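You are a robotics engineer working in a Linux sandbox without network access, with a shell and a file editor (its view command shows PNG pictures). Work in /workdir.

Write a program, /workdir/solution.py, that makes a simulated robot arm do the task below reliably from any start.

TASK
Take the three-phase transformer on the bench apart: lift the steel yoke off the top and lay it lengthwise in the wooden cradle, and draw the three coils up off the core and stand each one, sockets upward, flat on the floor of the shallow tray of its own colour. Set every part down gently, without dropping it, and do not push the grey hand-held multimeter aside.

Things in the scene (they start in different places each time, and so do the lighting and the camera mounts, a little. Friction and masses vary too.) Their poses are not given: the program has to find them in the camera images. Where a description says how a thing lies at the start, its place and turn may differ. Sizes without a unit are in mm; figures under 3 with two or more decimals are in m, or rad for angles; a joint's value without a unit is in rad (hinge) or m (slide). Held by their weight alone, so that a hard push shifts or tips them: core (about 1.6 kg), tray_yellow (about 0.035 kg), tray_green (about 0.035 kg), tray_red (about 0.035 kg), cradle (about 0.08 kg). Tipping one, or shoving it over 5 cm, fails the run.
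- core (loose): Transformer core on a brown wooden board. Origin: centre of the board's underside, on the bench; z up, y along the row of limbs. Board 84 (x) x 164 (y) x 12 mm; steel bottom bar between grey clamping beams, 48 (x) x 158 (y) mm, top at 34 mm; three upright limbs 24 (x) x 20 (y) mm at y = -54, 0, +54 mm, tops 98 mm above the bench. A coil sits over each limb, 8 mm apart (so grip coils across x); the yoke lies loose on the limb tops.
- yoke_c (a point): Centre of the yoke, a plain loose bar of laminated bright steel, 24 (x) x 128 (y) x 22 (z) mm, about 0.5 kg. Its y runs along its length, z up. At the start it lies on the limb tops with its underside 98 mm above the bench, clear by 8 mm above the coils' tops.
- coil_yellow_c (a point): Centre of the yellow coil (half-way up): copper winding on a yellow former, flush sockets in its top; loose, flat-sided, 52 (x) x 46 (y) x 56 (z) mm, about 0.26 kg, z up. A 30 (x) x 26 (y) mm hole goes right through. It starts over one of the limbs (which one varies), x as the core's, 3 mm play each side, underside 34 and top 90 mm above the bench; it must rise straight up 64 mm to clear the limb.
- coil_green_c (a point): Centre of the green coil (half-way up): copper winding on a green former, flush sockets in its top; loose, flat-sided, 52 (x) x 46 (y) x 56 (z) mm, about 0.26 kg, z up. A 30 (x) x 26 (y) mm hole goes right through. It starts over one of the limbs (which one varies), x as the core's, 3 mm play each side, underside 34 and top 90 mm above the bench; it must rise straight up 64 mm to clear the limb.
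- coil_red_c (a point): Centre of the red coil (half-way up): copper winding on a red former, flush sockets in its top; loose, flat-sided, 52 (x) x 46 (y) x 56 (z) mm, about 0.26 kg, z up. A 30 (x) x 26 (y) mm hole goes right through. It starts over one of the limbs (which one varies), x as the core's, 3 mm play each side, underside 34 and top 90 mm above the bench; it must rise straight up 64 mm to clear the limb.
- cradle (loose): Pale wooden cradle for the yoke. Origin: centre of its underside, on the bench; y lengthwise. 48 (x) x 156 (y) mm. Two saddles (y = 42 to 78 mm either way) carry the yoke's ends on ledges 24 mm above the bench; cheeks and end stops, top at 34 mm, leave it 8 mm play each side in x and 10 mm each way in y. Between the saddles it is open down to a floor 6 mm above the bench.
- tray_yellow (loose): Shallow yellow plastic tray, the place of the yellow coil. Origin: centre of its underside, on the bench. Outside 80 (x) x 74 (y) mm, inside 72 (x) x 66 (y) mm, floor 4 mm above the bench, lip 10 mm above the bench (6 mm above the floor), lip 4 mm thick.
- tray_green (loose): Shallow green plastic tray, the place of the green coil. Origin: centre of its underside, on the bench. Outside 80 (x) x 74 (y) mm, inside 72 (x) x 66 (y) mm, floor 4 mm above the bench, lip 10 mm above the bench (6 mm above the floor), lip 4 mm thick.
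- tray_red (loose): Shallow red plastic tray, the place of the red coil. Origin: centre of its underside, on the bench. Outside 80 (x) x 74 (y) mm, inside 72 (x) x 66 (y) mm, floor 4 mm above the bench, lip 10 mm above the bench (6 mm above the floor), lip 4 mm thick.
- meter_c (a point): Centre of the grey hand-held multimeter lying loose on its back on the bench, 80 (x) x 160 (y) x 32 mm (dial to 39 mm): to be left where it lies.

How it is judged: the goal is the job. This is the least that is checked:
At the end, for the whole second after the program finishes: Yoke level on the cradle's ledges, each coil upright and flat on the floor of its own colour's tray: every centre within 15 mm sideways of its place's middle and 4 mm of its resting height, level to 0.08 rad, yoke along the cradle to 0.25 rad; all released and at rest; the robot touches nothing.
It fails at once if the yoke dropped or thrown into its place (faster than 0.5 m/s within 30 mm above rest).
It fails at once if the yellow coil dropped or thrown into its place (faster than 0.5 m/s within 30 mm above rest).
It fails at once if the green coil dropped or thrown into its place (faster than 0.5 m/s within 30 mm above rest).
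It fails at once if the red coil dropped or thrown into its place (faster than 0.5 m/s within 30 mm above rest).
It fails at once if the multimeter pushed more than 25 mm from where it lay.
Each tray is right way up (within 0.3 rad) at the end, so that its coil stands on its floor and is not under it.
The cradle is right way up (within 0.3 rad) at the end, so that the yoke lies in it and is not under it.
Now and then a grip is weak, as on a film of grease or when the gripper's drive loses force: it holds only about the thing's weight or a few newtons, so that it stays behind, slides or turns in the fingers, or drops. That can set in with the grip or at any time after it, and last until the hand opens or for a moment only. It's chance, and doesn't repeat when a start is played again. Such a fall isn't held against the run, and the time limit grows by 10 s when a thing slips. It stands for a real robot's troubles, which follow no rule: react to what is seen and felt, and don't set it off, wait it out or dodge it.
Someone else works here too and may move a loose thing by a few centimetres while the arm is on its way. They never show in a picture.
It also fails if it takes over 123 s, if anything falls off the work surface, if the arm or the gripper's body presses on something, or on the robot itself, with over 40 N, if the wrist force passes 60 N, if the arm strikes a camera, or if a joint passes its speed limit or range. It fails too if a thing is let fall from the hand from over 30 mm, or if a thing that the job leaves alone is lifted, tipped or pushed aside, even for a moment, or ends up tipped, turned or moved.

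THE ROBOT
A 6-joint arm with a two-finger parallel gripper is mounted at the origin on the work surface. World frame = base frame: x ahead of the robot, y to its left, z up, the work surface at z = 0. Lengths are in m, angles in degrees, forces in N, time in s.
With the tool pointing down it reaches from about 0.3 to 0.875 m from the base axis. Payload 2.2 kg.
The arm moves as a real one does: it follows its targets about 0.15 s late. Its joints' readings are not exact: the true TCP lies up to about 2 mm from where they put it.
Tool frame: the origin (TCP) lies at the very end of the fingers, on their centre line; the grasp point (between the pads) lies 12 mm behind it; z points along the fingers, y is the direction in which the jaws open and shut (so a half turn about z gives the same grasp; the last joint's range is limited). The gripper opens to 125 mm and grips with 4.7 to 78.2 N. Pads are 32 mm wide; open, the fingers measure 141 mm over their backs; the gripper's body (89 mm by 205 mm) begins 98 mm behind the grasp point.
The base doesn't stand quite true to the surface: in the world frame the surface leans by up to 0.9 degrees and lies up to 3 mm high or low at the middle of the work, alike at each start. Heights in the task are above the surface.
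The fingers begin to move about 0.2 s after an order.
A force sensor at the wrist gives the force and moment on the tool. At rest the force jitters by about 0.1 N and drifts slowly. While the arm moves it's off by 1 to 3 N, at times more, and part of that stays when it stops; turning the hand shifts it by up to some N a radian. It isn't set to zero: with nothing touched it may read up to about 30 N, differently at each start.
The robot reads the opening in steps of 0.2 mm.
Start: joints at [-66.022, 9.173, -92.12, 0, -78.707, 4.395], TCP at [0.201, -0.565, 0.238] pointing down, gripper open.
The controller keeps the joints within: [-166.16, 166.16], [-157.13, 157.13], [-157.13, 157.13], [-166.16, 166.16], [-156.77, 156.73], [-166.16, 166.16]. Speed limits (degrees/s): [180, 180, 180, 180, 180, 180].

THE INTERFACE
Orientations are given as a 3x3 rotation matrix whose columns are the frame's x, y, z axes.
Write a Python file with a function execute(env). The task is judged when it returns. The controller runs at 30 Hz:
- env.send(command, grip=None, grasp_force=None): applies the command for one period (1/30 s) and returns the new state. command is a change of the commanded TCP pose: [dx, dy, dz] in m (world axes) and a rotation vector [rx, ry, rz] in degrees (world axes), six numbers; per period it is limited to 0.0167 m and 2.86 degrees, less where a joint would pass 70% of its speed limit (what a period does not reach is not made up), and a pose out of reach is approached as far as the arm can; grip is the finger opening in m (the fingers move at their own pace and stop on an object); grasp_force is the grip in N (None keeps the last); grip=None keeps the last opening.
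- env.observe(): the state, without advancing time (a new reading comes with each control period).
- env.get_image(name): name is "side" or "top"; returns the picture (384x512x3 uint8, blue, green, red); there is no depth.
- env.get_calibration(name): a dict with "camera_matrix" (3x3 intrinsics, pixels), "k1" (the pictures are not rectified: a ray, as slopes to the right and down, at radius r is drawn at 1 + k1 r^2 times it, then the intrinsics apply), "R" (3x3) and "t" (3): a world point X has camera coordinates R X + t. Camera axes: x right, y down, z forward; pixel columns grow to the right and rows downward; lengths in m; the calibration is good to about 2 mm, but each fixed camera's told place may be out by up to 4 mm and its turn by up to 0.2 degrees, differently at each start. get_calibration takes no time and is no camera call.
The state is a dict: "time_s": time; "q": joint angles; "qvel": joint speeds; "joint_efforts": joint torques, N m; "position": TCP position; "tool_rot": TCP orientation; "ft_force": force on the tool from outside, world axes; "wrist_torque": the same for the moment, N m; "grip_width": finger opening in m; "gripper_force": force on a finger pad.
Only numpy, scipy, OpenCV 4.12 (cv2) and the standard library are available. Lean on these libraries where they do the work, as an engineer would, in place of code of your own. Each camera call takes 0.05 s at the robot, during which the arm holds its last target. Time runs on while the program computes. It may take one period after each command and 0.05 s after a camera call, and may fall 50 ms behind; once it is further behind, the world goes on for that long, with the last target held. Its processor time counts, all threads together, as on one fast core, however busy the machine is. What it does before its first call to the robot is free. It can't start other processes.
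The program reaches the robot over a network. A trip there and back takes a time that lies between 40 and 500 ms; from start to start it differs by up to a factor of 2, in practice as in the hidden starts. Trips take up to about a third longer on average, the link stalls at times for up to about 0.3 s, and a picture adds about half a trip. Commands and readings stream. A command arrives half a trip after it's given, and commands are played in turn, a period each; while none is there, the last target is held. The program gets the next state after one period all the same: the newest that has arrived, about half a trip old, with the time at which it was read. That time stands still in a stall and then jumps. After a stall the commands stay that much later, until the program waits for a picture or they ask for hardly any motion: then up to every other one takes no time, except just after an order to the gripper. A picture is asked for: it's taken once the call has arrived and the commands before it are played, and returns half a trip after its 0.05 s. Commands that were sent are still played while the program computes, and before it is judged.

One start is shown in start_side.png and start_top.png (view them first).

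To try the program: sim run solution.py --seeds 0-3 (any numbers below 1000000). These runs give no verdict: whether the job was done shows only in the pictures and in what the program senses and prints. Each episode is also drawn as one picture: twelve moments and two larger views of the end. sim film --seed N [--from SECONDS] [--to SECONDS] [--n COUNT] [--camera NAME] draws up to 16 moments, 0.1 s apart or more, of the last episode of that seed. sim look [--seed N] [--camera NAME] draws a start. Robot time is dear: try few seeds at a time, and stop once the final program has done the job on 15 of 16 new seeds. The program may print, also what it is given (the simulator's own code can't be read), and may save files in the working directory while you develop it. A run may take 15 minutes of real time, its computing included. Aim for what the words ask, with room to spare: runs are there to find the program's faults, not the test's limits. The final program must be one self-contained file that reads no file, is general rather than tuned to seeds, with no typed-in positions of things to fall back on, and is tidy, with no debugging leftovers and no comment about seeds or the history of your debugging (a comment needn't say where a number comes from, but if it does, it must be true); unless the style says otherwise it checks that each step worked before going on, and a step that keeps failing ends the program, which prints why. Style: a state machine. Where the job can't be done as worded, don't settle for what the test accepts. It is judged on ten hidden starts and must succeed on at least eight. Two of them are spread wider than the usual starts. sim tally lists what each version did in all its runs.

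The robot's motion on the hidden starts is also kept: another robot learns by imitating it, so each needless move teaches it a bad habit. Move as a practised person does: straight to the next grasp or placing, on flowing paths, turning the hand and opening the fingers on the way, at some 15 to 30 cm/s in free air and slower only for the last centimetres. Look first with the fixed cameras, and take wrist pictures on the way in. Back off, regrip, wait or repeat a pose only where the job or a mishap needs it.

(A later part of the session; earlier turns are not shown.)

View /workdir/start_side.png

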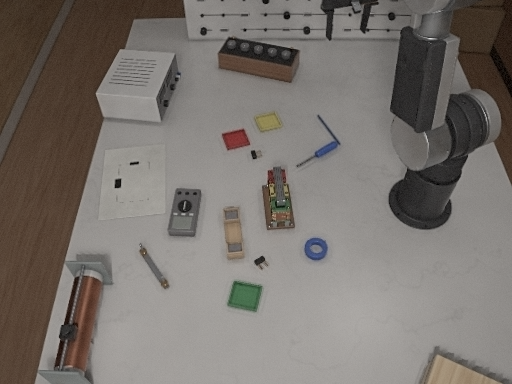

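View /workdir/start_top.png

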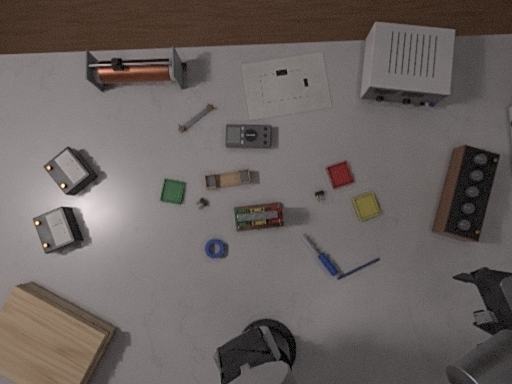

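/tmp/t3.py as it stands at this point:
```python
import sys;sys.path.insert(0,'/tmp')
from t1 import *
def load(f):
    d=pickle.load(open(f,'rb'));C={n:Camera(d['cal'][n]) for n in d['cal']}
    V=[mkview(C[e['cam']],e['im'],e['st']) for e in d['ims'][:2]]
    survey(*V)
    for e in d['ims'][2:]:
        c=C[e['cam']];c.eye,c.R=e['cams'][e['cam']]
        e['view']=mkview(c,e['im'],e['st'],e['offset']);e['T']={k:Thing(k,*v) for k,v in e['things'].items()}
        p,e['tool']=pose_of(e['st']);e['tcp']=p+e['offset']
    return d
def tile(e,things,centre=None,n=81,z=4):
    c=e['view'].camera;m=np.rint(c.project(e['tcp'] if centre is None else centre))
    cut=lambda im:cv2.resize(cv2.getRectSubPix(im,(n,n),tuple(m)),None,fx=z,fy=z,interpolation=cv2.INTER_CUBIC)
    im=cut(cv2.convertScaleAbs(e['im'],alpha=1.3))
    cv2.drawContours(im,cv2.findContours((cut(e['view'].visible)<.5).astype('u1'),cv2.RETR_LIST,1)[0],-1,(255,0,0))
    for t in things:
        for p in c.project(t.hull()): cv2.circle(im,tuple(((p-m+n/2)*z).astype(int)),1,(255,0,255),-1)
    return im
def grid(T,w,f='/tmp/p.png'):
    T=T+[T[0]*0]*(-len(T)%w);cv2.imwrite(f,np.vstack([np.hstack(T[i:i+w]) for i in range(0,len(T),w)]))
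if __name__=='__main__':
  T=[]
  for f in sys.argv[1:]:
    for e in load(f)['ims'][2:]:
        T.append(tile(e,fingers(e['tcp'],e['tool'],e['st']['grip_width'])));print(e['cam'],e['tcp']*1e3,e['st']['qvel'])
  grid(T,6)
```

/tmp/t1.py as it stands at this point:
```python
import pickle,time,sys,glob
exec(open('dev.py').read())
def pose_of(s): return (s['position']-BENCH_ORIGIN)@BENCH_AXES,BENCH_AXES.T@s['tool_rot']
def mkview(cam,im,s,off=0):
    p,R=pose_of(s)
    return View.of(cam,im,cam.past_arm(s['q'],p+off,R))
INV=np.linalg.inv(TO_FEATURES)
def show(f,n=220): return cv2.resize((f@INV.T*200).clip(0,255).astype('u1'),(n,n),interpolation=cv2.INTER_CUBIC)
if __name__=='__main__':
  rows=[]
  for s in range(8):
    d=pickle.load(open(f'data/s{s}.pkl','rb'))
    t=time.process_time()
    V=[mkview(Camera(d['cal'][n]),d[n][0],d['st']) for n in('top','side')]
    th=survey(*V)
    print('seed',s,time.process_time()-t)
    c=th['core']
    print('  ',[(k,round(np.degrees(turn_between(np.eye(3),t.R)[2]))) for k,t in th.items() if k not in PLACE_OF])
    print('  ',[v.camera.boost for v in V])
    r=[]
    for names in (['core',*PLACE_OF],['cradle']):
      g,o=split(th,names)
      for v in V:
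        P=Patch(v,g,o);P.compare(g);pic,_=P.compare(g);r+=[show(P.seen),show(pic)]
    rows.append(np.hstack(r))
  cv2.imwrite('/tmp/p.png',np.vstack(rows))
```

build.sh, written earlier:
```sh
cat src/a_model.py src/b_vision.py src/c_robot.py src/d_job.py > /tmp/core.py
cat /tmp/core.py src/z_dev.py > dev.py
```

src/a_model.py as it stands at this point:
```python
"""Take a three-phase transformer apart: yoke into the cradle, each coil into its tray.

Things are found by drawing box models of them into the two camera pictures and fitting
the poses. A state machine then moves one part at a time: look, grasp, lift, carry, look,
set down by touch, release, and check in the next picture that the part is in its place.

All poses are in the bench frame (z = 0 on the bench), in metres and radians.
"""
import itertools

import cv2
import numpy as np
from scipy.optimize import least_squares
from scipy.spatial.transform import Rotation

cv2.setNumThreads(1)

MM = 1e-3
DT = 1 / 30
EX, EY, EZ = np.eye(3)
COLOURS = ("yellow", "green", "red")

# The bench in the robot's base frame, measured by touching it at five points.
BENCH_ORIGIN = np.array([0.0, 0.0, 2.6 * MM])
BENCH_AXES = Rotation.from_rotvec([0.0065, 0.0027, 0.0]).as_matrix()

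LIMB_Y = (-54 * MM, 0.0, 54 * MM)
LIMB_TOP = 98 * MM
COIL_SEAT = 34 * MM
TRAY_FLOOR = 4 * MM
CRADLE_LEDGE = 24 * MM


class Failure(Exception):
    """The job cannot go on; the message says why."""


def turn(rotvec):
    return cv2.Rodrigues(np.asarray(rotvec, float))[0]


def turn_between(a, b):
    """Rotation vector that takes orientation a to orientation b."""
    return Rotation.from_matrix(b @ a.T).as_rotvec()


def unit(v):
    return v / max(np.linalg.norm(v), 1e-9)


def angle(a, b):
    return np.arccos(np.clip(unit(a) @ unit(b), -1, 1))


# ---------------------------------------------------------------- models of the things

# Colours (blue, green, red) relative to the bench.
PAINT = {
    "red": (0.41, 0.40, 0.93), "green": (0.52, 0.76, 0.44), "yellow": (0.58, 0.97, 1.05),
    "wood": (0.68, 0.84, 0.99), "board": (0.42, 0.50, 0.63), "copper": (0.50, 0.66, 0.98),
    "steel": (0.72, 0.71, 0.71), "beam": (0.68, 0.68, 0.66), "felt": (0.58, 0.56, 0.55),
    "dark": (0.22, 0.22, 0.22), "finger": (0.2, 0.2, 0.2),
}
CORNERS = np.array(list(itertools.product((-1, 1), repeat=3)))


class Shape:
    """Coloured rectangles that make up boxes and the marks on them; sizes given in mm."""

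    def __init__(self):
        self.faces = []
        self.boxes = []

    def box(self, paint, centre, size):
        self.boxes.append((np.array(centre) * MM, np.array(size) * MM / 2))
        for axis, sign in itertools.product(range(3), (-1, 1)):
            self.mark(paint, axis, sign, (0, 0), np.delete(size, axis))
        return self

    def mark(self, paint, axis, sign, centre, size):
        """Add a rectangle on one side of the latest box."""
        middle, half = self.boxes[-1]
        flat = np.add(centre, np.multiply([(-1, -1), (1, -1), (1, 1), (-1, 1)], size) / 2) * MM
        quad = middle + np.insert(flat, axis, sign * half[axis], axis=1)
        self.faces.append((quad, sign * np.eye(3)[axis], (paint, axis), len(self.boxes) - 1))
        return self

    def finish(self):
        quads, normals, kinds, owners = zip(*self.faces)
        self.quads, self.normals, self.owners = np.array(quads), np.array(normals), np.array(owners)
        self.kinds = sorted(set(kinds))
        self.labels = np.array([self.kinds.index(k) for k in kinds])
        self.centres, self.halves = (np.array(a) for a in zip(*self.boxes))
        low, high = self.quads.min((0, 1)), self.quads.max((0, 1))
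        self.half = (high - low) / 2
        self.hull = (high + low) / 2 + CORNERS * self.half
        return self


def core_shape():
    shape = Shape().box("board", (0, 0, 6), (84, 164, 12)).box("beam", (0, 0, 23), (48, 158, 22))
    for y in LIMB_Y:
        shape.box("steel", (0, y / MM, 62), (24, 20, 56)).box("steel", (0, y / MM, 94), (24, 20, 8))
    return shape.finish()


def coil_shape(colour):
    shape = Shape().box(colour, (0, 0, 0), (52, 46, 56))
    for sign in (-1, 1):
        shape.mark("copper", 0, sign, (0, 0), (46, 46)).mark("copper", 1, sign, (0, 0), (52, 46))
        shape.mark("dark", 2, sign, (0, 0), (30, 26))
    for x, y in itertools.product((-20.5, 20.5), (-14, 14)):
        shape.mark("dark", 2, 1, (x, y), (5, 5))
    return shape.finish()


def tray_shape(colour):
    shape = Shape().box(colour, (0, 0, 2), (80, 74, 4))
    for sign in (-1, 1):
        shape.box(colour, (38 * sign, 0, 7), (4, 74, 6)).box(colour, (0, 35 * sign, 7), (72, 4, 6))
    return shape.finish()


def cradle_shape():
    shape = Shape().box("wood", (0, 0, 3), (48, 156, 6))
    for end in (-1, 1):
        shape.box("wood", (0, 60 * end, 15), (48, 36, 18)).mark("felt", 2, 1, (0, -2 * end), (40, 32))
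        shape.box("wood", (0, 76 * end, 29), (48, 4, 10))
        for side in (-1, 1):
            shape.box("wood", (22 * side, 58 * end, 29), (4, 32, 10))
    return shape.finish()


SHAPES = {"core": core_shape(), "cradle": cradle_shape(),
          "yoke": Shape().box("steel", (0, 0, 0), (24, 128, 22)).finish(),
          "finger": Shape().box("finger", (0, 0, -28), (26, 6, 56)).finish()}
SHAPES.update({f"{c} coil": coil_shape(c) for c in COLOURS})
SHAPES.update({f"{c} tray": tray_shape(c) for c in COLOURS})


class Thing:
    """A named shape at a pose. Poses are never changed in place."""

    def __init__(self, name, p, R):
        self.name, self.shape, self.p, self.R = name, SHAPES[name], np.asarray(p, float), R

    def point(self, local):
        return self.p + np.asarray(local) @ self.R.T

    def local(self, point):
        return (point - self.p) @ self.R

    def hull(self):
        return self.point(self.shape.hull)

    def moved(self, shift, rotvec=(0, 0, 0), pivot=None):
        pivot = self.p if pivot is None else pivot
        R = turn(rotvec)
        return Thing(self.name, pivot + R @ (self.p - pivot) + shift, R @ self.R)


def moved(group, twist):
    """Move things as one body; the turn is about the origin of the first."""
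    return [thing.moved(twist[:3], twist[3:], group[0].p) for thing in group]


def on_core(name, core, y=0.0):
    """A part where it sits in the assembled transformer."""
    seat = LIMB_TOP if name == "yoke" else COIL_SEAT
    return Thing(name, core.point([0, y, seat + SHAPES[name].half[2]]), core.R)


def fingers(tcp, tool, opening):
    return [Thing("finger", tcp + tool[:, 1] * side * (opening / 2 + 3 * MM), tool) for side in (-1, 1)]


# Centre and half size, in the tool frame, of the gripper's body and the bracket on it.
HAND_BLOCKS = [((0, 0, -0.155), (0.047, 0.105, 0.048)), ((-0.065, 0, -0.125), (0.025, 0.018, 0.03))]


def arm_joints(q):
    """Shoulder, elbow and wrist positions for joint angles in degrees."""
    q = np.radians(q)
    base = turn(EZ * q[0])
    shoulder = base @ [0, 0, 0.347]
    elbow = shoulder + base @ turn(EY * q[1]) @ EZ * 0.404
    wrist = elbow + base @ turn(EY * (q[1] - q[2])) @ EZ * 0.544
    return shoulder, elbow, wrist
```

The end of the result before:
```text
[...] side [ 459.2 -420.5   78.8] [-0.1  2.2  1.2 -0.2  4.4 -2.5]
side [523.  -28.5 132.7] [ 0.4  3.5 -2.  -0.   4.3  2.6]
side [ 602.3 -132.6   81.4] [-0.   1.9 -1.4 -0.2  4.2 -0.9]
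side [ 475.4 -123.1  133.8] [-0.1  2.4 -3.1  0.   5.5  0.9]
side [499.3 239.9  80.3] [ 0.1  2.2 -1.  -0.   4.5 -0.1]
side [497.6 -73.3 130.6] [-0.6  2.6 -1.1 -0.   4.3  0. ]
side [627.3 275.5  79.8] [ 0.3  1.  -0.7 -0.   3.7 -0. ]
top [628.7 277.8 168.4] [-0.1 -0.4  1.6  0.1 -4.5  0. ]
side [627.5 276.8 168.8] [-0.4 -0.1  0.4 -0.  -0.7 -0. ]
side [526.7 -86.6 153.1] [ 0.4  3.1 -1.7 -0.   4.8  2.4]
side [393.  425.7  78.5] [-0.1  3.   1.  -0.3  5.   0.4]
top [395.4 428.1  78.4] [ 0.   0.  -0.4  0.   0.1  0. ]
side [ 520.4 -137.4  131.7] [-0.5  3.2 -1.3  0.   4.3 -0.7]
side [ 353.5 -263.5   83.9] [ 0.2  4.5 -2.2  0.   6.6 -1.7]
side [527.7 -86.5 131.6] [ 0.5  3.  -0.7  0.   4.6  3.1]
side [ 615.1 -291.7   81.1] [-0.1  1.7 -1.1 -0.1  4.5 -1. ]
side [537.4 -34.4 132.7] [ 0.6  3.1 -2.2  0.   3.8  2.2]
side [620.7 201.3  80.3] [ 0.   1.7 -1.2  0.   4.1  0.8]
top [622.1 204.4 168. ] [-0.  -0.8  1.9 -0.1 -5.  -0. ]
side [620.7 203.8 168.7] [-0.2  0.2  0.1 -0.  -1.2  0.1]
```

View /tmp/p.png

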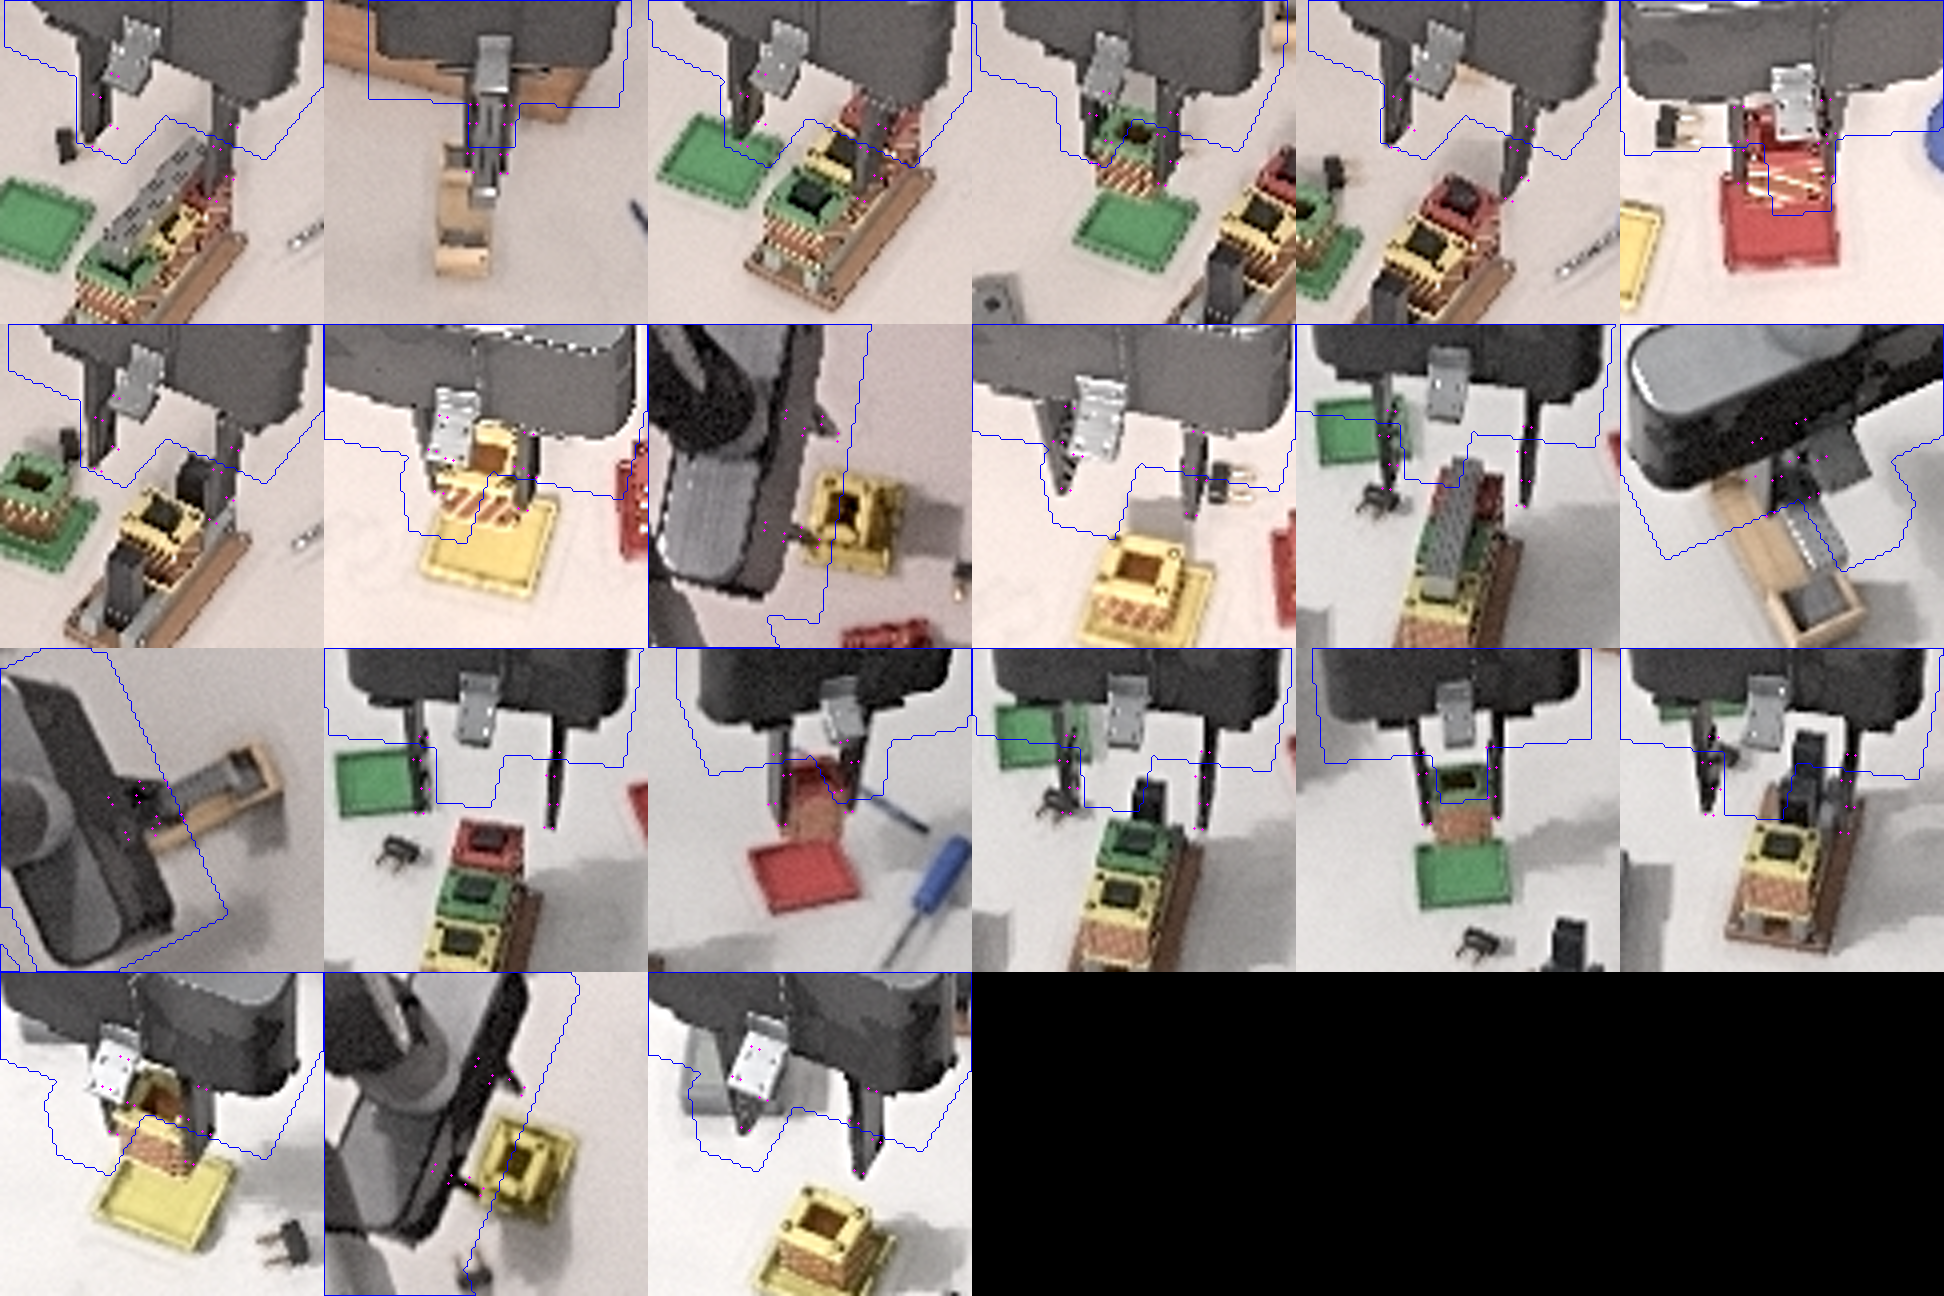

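```bash
cd /workdir; python3 - <<'E'
s=open('src/a_model.py').read()
s=s.replace('shape.box("steel", (0, y / MM, 62), (24, 20, 56)).box("steel",','shape.box("limb", (0, y / MM, 62), (24, 20, 56)).box("limb",')
s=s.replace('"dark": (0.22, 0.22, 0.22), "finger": (0.2, 0.2, 0.2),','"limb": (0.32, 0.31, 0.31), "dark": (0.22, 0.22, 0.22), "finger": (0.28, 0.28, 0.28),')
s=s.replace('(48, 158, 22))\n','(48, 158, 22))\n    shape.mark("limb", 2, 1, (0, 0), (24, 128))\n')
s=s.replace("[((0, 0, -0.155), (0.047, 0.105, 0.048)), ((-0.065, 0, -0.125), (0.025, 0.018, 0.03))]","[((0, 0, -0.155), (0.033, 0.103, 0.046)), ((-0.046, 0, -0.118), (0.014, 0.016, 0.028))]")
open('src/a_model.py','w').write(s)
E
sh build.sh; cat > /tmp/t4.py <<'E'
import sys;sys.path.insert(0,'/tmp')
from t3 import *
import t1
D=[load(f) for f in sorted(glob.glob('data/r*.pkl'))]
for w0,w1,th,gap,L in [(26,26,6,3,56),(16,30,6,3,56),(12,26,6,3,56),(16,30,7,3.5,56),(16,30,5,2.5,56),(20,32,6,3,56),(16,30,6,4,56),(16,30,6,2,56),(8,30,6,3,56)]:
    sh=Shape()
    for z0,z1,w in((0,8,w0),(8,18,(w0+w1)/2),(18,L,w1)): sh.box('finger',(0,0,-(z0+z1)/2),(w,th,z1-z0))
    SHAPES['finger']=sh.finish();out=[];mis=0
    for d in D:
        o=[]
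        for e in d['ims'][2:]:
            if e['cam']=='side' and e['st']['grip_width']>.09:
                pair=fingers(e['tcp'],e['tool'],e['st']['grip_width']+(gap-3)*2*MM)
                oth=list(e['T'].values())
                f=fit([e['view']],pair,oth,SLIDE[:2],rounds=6);o.append((f[0].p-pair[0].p+e['offset'])[:2]*1e3)
                mis+=Patch(e['view'],pair,oth).misfit(f)
        out.append(o)
    print(w0,w1,th,gap,round(mis),np.mean([np.std(o,0) for o in out],0),*[np.mean(o,0) for o in out])
    if (w0,th,gap)==(16,6,3): print(*[np.array(o).T for o in out],sep='\n')
T=[tile(e,fingers(e['tcp'],e['tool'],e['st']['grip_width'])) for d in D[:2] for e in d['ims'][2:]];grid(T[:18],6)
E
python3 /tmp/t4.py; sim run dev.py --seeds 4-11 > /tmp/o.txt; grep -E "^seed.*ran|peaks|lost|Stopp|data/|touch|grip|Error" /tmp/o.txt | sed 's/(forces.*limit)//'
```

View /tmp/p.png

```text
26 26 6 3 18460 [1.1 1.7] [ 0.4 -1.2] [ 1.1 -4.6] [-1.4 -0.5] [ 6.3 -4.3]
16 30 6 3 19289 [1.2 1.3] [0.1 1.3] [ 0.8 -0.7] [-1.7  2.2] [ 6.4 -1.1]
[[-1.8  0.8  2.  -0.6]
 [ 1.1  1.9  1.8  0.3]]
[[-0.4 -0.5  2.2  1.9]
 [-0.7 -0.3  0.3 -2. ]]
[[-2.1 -1.8 -2.8 -0.2]
 [ 1.2  3.2  5.7 -1. ]]
[[ 4.7  5.7  7.6  7.6]
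 [ 0.9 -1.4 -2.3 -1.6]]
12 26 6 3 19387 [1.3 1.6] [0.4 2.8] [ 0.8 -0.3] [-1.7  2.7] [ 6.5 -0.7]
16 30 7 3.5 18569 [1.1 1.5] [0.2 1.3] [ 0.7 -1. ] [-1.9  1.3] [ 6.7 -2.4]
16 30 5 2.5 20336 [1.2 1.5] [0.1 1.3] [ 0.6 -0.7] [-1.3  2.9] [ 5.8 -1.4]
20 32 6 3 18977 [1.2 1.2] [-0.1 -0. ] [ 0.8 -2.1] [-1.7  1.7] [ 6.3 -1.9]
16 30 6 4 18791 [1.1 1.2] [0.1 0.9] [ 0.7 -1.8] [-1.5  0. ] [ 6.6 -1.9]
16 30 6 2 20139 [1.2 1.6] [0.2 1.4] [ 0.7 -0.2] [-0.8  2.4] [ 5.7 -1.3]
8 30 6 3 19900 [1.2 1.6] [-0.   3.6] [0.7 1. ] [-1.7  2.7] [6.2 0.2]
seed 4: ran (31.24 s, 0.67 s of it while the program computed)
  peaks : {'wrist_N': 16.27, 'joint_speed': 0.35}
       grip 0.023837 19.959836304187775 [ 0.6 -0.3  1.1] [ 0.3 -0.2  0.6]
       touch True [1.1 0.5 0.9] [-1.8 -3.9 11.4]
       grip 0.052008 19.981035590171814 [-0.3  0.1  1. ] [ 0.9 -0.3  1.3]
       touch True [1.4 0.2 1.3] [-2.3 -1.7 10.4]
       grip 0.052008 19.928525984287262 [-0.2  0.3  1.3] [ 0.7 -0.3  1.2]
       touch True [ 1.2 -0.7  1.4] [ 1.4 -0.6  4.8]
       grip 0.052008 19.9771785736084 [ 0.1 -0.5  1.5] [ 0.7 -0.2  1.3]
       touch True [ 1.1 -1.   1.5] [-1.2 -0.7 11.9]
    data/r22214566.pkl
seed 5: ran (30.69 s, 0.62 s of it while the program computed)
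  peaks : {'wrist_N': 15.34, 'joint_speed': 0.32}
       grip 0.023837 19.992460012435913 [-0.2  0.1  1.7] [ 0.7 -0.3  0.9]
       touch True [ 1.3 -1.1  1.2] [-3.2  2.4 12. ]
       grip 0.052008 19.967566430568695 [ 0.  -0.1  0.4] [ 1.  -0.4  1.3]
       touch True [ 1.5 -0.7  1.4] [-1.2  0.7  6.2]
       grip 0.052402 19.784538745880127 [-0.3  0.3  0.2] [ 1.  -0.3  1.3]
       touch True [ 1.4 -0.1  3. ] [-2.8 -0.   8.4]
       grip 0.052008 19.927783012390137 [-0.1  0.3  4.1] [ 1.1 -0.3  1.3]
       touch True [1.  0.5 1.7] [-1.  0. -1.]
    data/r22215334.pkl
seed 6: ran (32.3 s, 0.72 s of it while the program computed)
  peaks : {'wrist_N': 21.3, 'joint_speed': 0.32}
       grip 0.024034 19.817731082439423 [-0.2 -0.   0.2] [ 0.4 -0.2  0.8]
       touch True [0.8 0.4 1.3] [-1.2 -0.4 -1.5]
       grip 0.052008 19.988652169704437 [-0.7 -0.1  2.3] [ 0.8 -0.4  1.2]
       touch True [1.3 0.1 1.3] [ 2.5 -1.   0.1]
       grip 0.052008 19.991835951805115 [ 0.4 -0.2  1.3] [ 0.6 -0.5  1.2]
       touch True [ 1.3 -0.9  1.3] [ 0.8  1.3 14.1]
       grip 0.052008 19.935533702373505 [-0.9  0.   2.1] [ 0.8 -0.3  1.2]
       touch True [ 1.2 -0.8  1.3] [-1.4  1.7 10. ]
    data/r22219084.pkl
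seed 7: ran (31.53 s, 0.57 s of it while the program computed)
  peaks : {'wrist_N': 18.46, 'joint_speed': 0.35}
       grip 0.023837 19.994013011455536 [-0.3 -0.   2.2] [ 0.4 -0.2  0.9]
       touch True [ 1.  -0.7  1.2] [ 0.3  1.1 -2.3]
       grip 0.052008 19.989189505577087 [0.1 0.9 1.2] [ 1.1 -0.1  1.3]
       touch True [ 0.9 -0.4  5.7] [-1.5  1.8  7.4]
       grip 0.052008 19.95895206928253 [-0.3 -0.2  1.2] [ 0.8 -0.4  1.2]
       touch True [ 1.  -1.1  1.6] [-0.   2.2 12.4]
       grip 0.052008 19.973317980766296 [0.3 0.4 1.8] [ 0.7 -0.4  1.2]
       touch True [1.1 0.6 1.4] [-0.5  0.6  9.7]
    data/r22216159.pkl
seed 8: ran (33.62 s, 0.64 s of it while the program computed)
  peaks : {'wrist_N': 16.02, 'joint_speed': 0.25}; upsets: ['cradle was moved 16 mm at 6.0 s']
       grip 0.024034 19.870618879795074 [-0.1 -0.3  0.9] [ 0.4 -0.2  1. ]
       touch True [ 1.1 -0.7  1.2] [ 0.4 -0.2 -3.7]
       grip 0.052008 19.994078278541565 [ 0.2 -0.5  2.5] [ 0.8 -0.2  1.3]
       touch True [ 0.6 -0.7  3.9] [-1.7  1.6  6.2]
       grip 0.052008 19.953925609588623 [ 0.9 -0.2  1.5] [ 0.8 -0.3  1.2]
       touch True [1.3 0.7 1.5] [-1.1 -1.6 12.1]
       grip 0.052008 19.952812492847443 [ 1.1 -0.5  1.8] [ 0.4 -0.6  0.9]
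       touch True [1.2 0.3 1.1] [ 0.8  2.2 -0. ]
    data/r22250811.pkl
seed 9: ran (31.06 s, 0.62 s of it while the program computed)
  peaks : {'wrist_N': 17.96, 'joint_speed': 0.24}; upsets: ['cradle was moved 22 mm at 5.7 s']
       grip 0.023837 19.99595671892166 [0.3 0.2 1.6] [ 0.6 -0.3  0.9]
       touch True [ 1.5 -0.5  1. ] [-2.4 -0.6  5.4]
       grip 0.052008 19.980755746364594 [-0.   0.2  1.2] [ 1.  -0.2  1.3]
       touch True [0.9 0.1 5.1] [-1.3  0.3  6.6]
       grip 0.052008 19.9327352643013 [0.  0.1 1.5] [ 0.9 -0.3  1.3]
       touch True [ 1.2 -1.1  1.5] [-1.6  2.  11.3]
       grip 0.052008 19.999336302280426 [0.1 0.  0.8] [ 0.9 -0.3  1.3]
       touch True [1.2 0.6 1.4] [ 1.   2.1 13.3]
    data/r22248239.pkl
seed 10: ran (31.21 s, 0.6 s of it while the program computed)
  peaks : {'wrist_N': 15.63, 'joint_speed': 0.36}
       grip 0.023837 19.989219903945923 [-0.6 -0.1  1. ] [ 0.7 -0.3  0.9]
       touch True [ 1.3 -1.2  1.1] [-1.8  0.2 -0.3]
       grip 0.052008 19.983255565166473 [-0.   0.8  2.7] [ 1.  -0.4  1.2]
       touch True [ 1.4 -0.4  3.2] [-2.4 -0.7  9. ]
       grip 0.052204999999999994 19.820633232593536 [0.1 0.1 2. ] [ 0.6 -0.5  1.2]
       touch True [1.2 0.2 1.1] [-3.  -0.8 11.6]
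       grip 0.052008 19.96499240398407 [-0.1  0.4  2. ] [ 1.  -0.5  1.3]
       touch True [ 0.9 -1.2  3.7] [-1.7  1.   6.4]
    data/r22249345.pkl
seed 11: ran (31.54 s, 0.66 s of it while the program computed)
  peaks : {'wrist_N': 19.06, 'joint_speed': 0.53}
       grip 0.024034 19.84795242547989 [ 0.8 -0.7  2.8] [ 0.4 -0.3  0.7]
       touch True [0.9 0.2 0.8] [-0.1 -1.5  1.3]
       grip 0.052008 19.88993614912033 [0.1 0.5 1.4] [ 0.8 -0.4  1.3]
       touch True [ 1.2 -0.7  1.4] [-0.7  0.6  7.3]
       grip 0.052204999999999994 19.823027551174164 [0.1 0.3 1.5] [ 0.8 -0.3  1.2]
       touch True [ 1.1 -0.9  1.5] [ 0.5  1.7 11.2]
       grip 0.052008 19.913999140262604 [0.  0.2 1.5] [ 1.  -0.3  1.3]
       touch True [1.3 0.5 1.4] [-1.4 -1.5 10.9]
    data/r22251389.pkl
```

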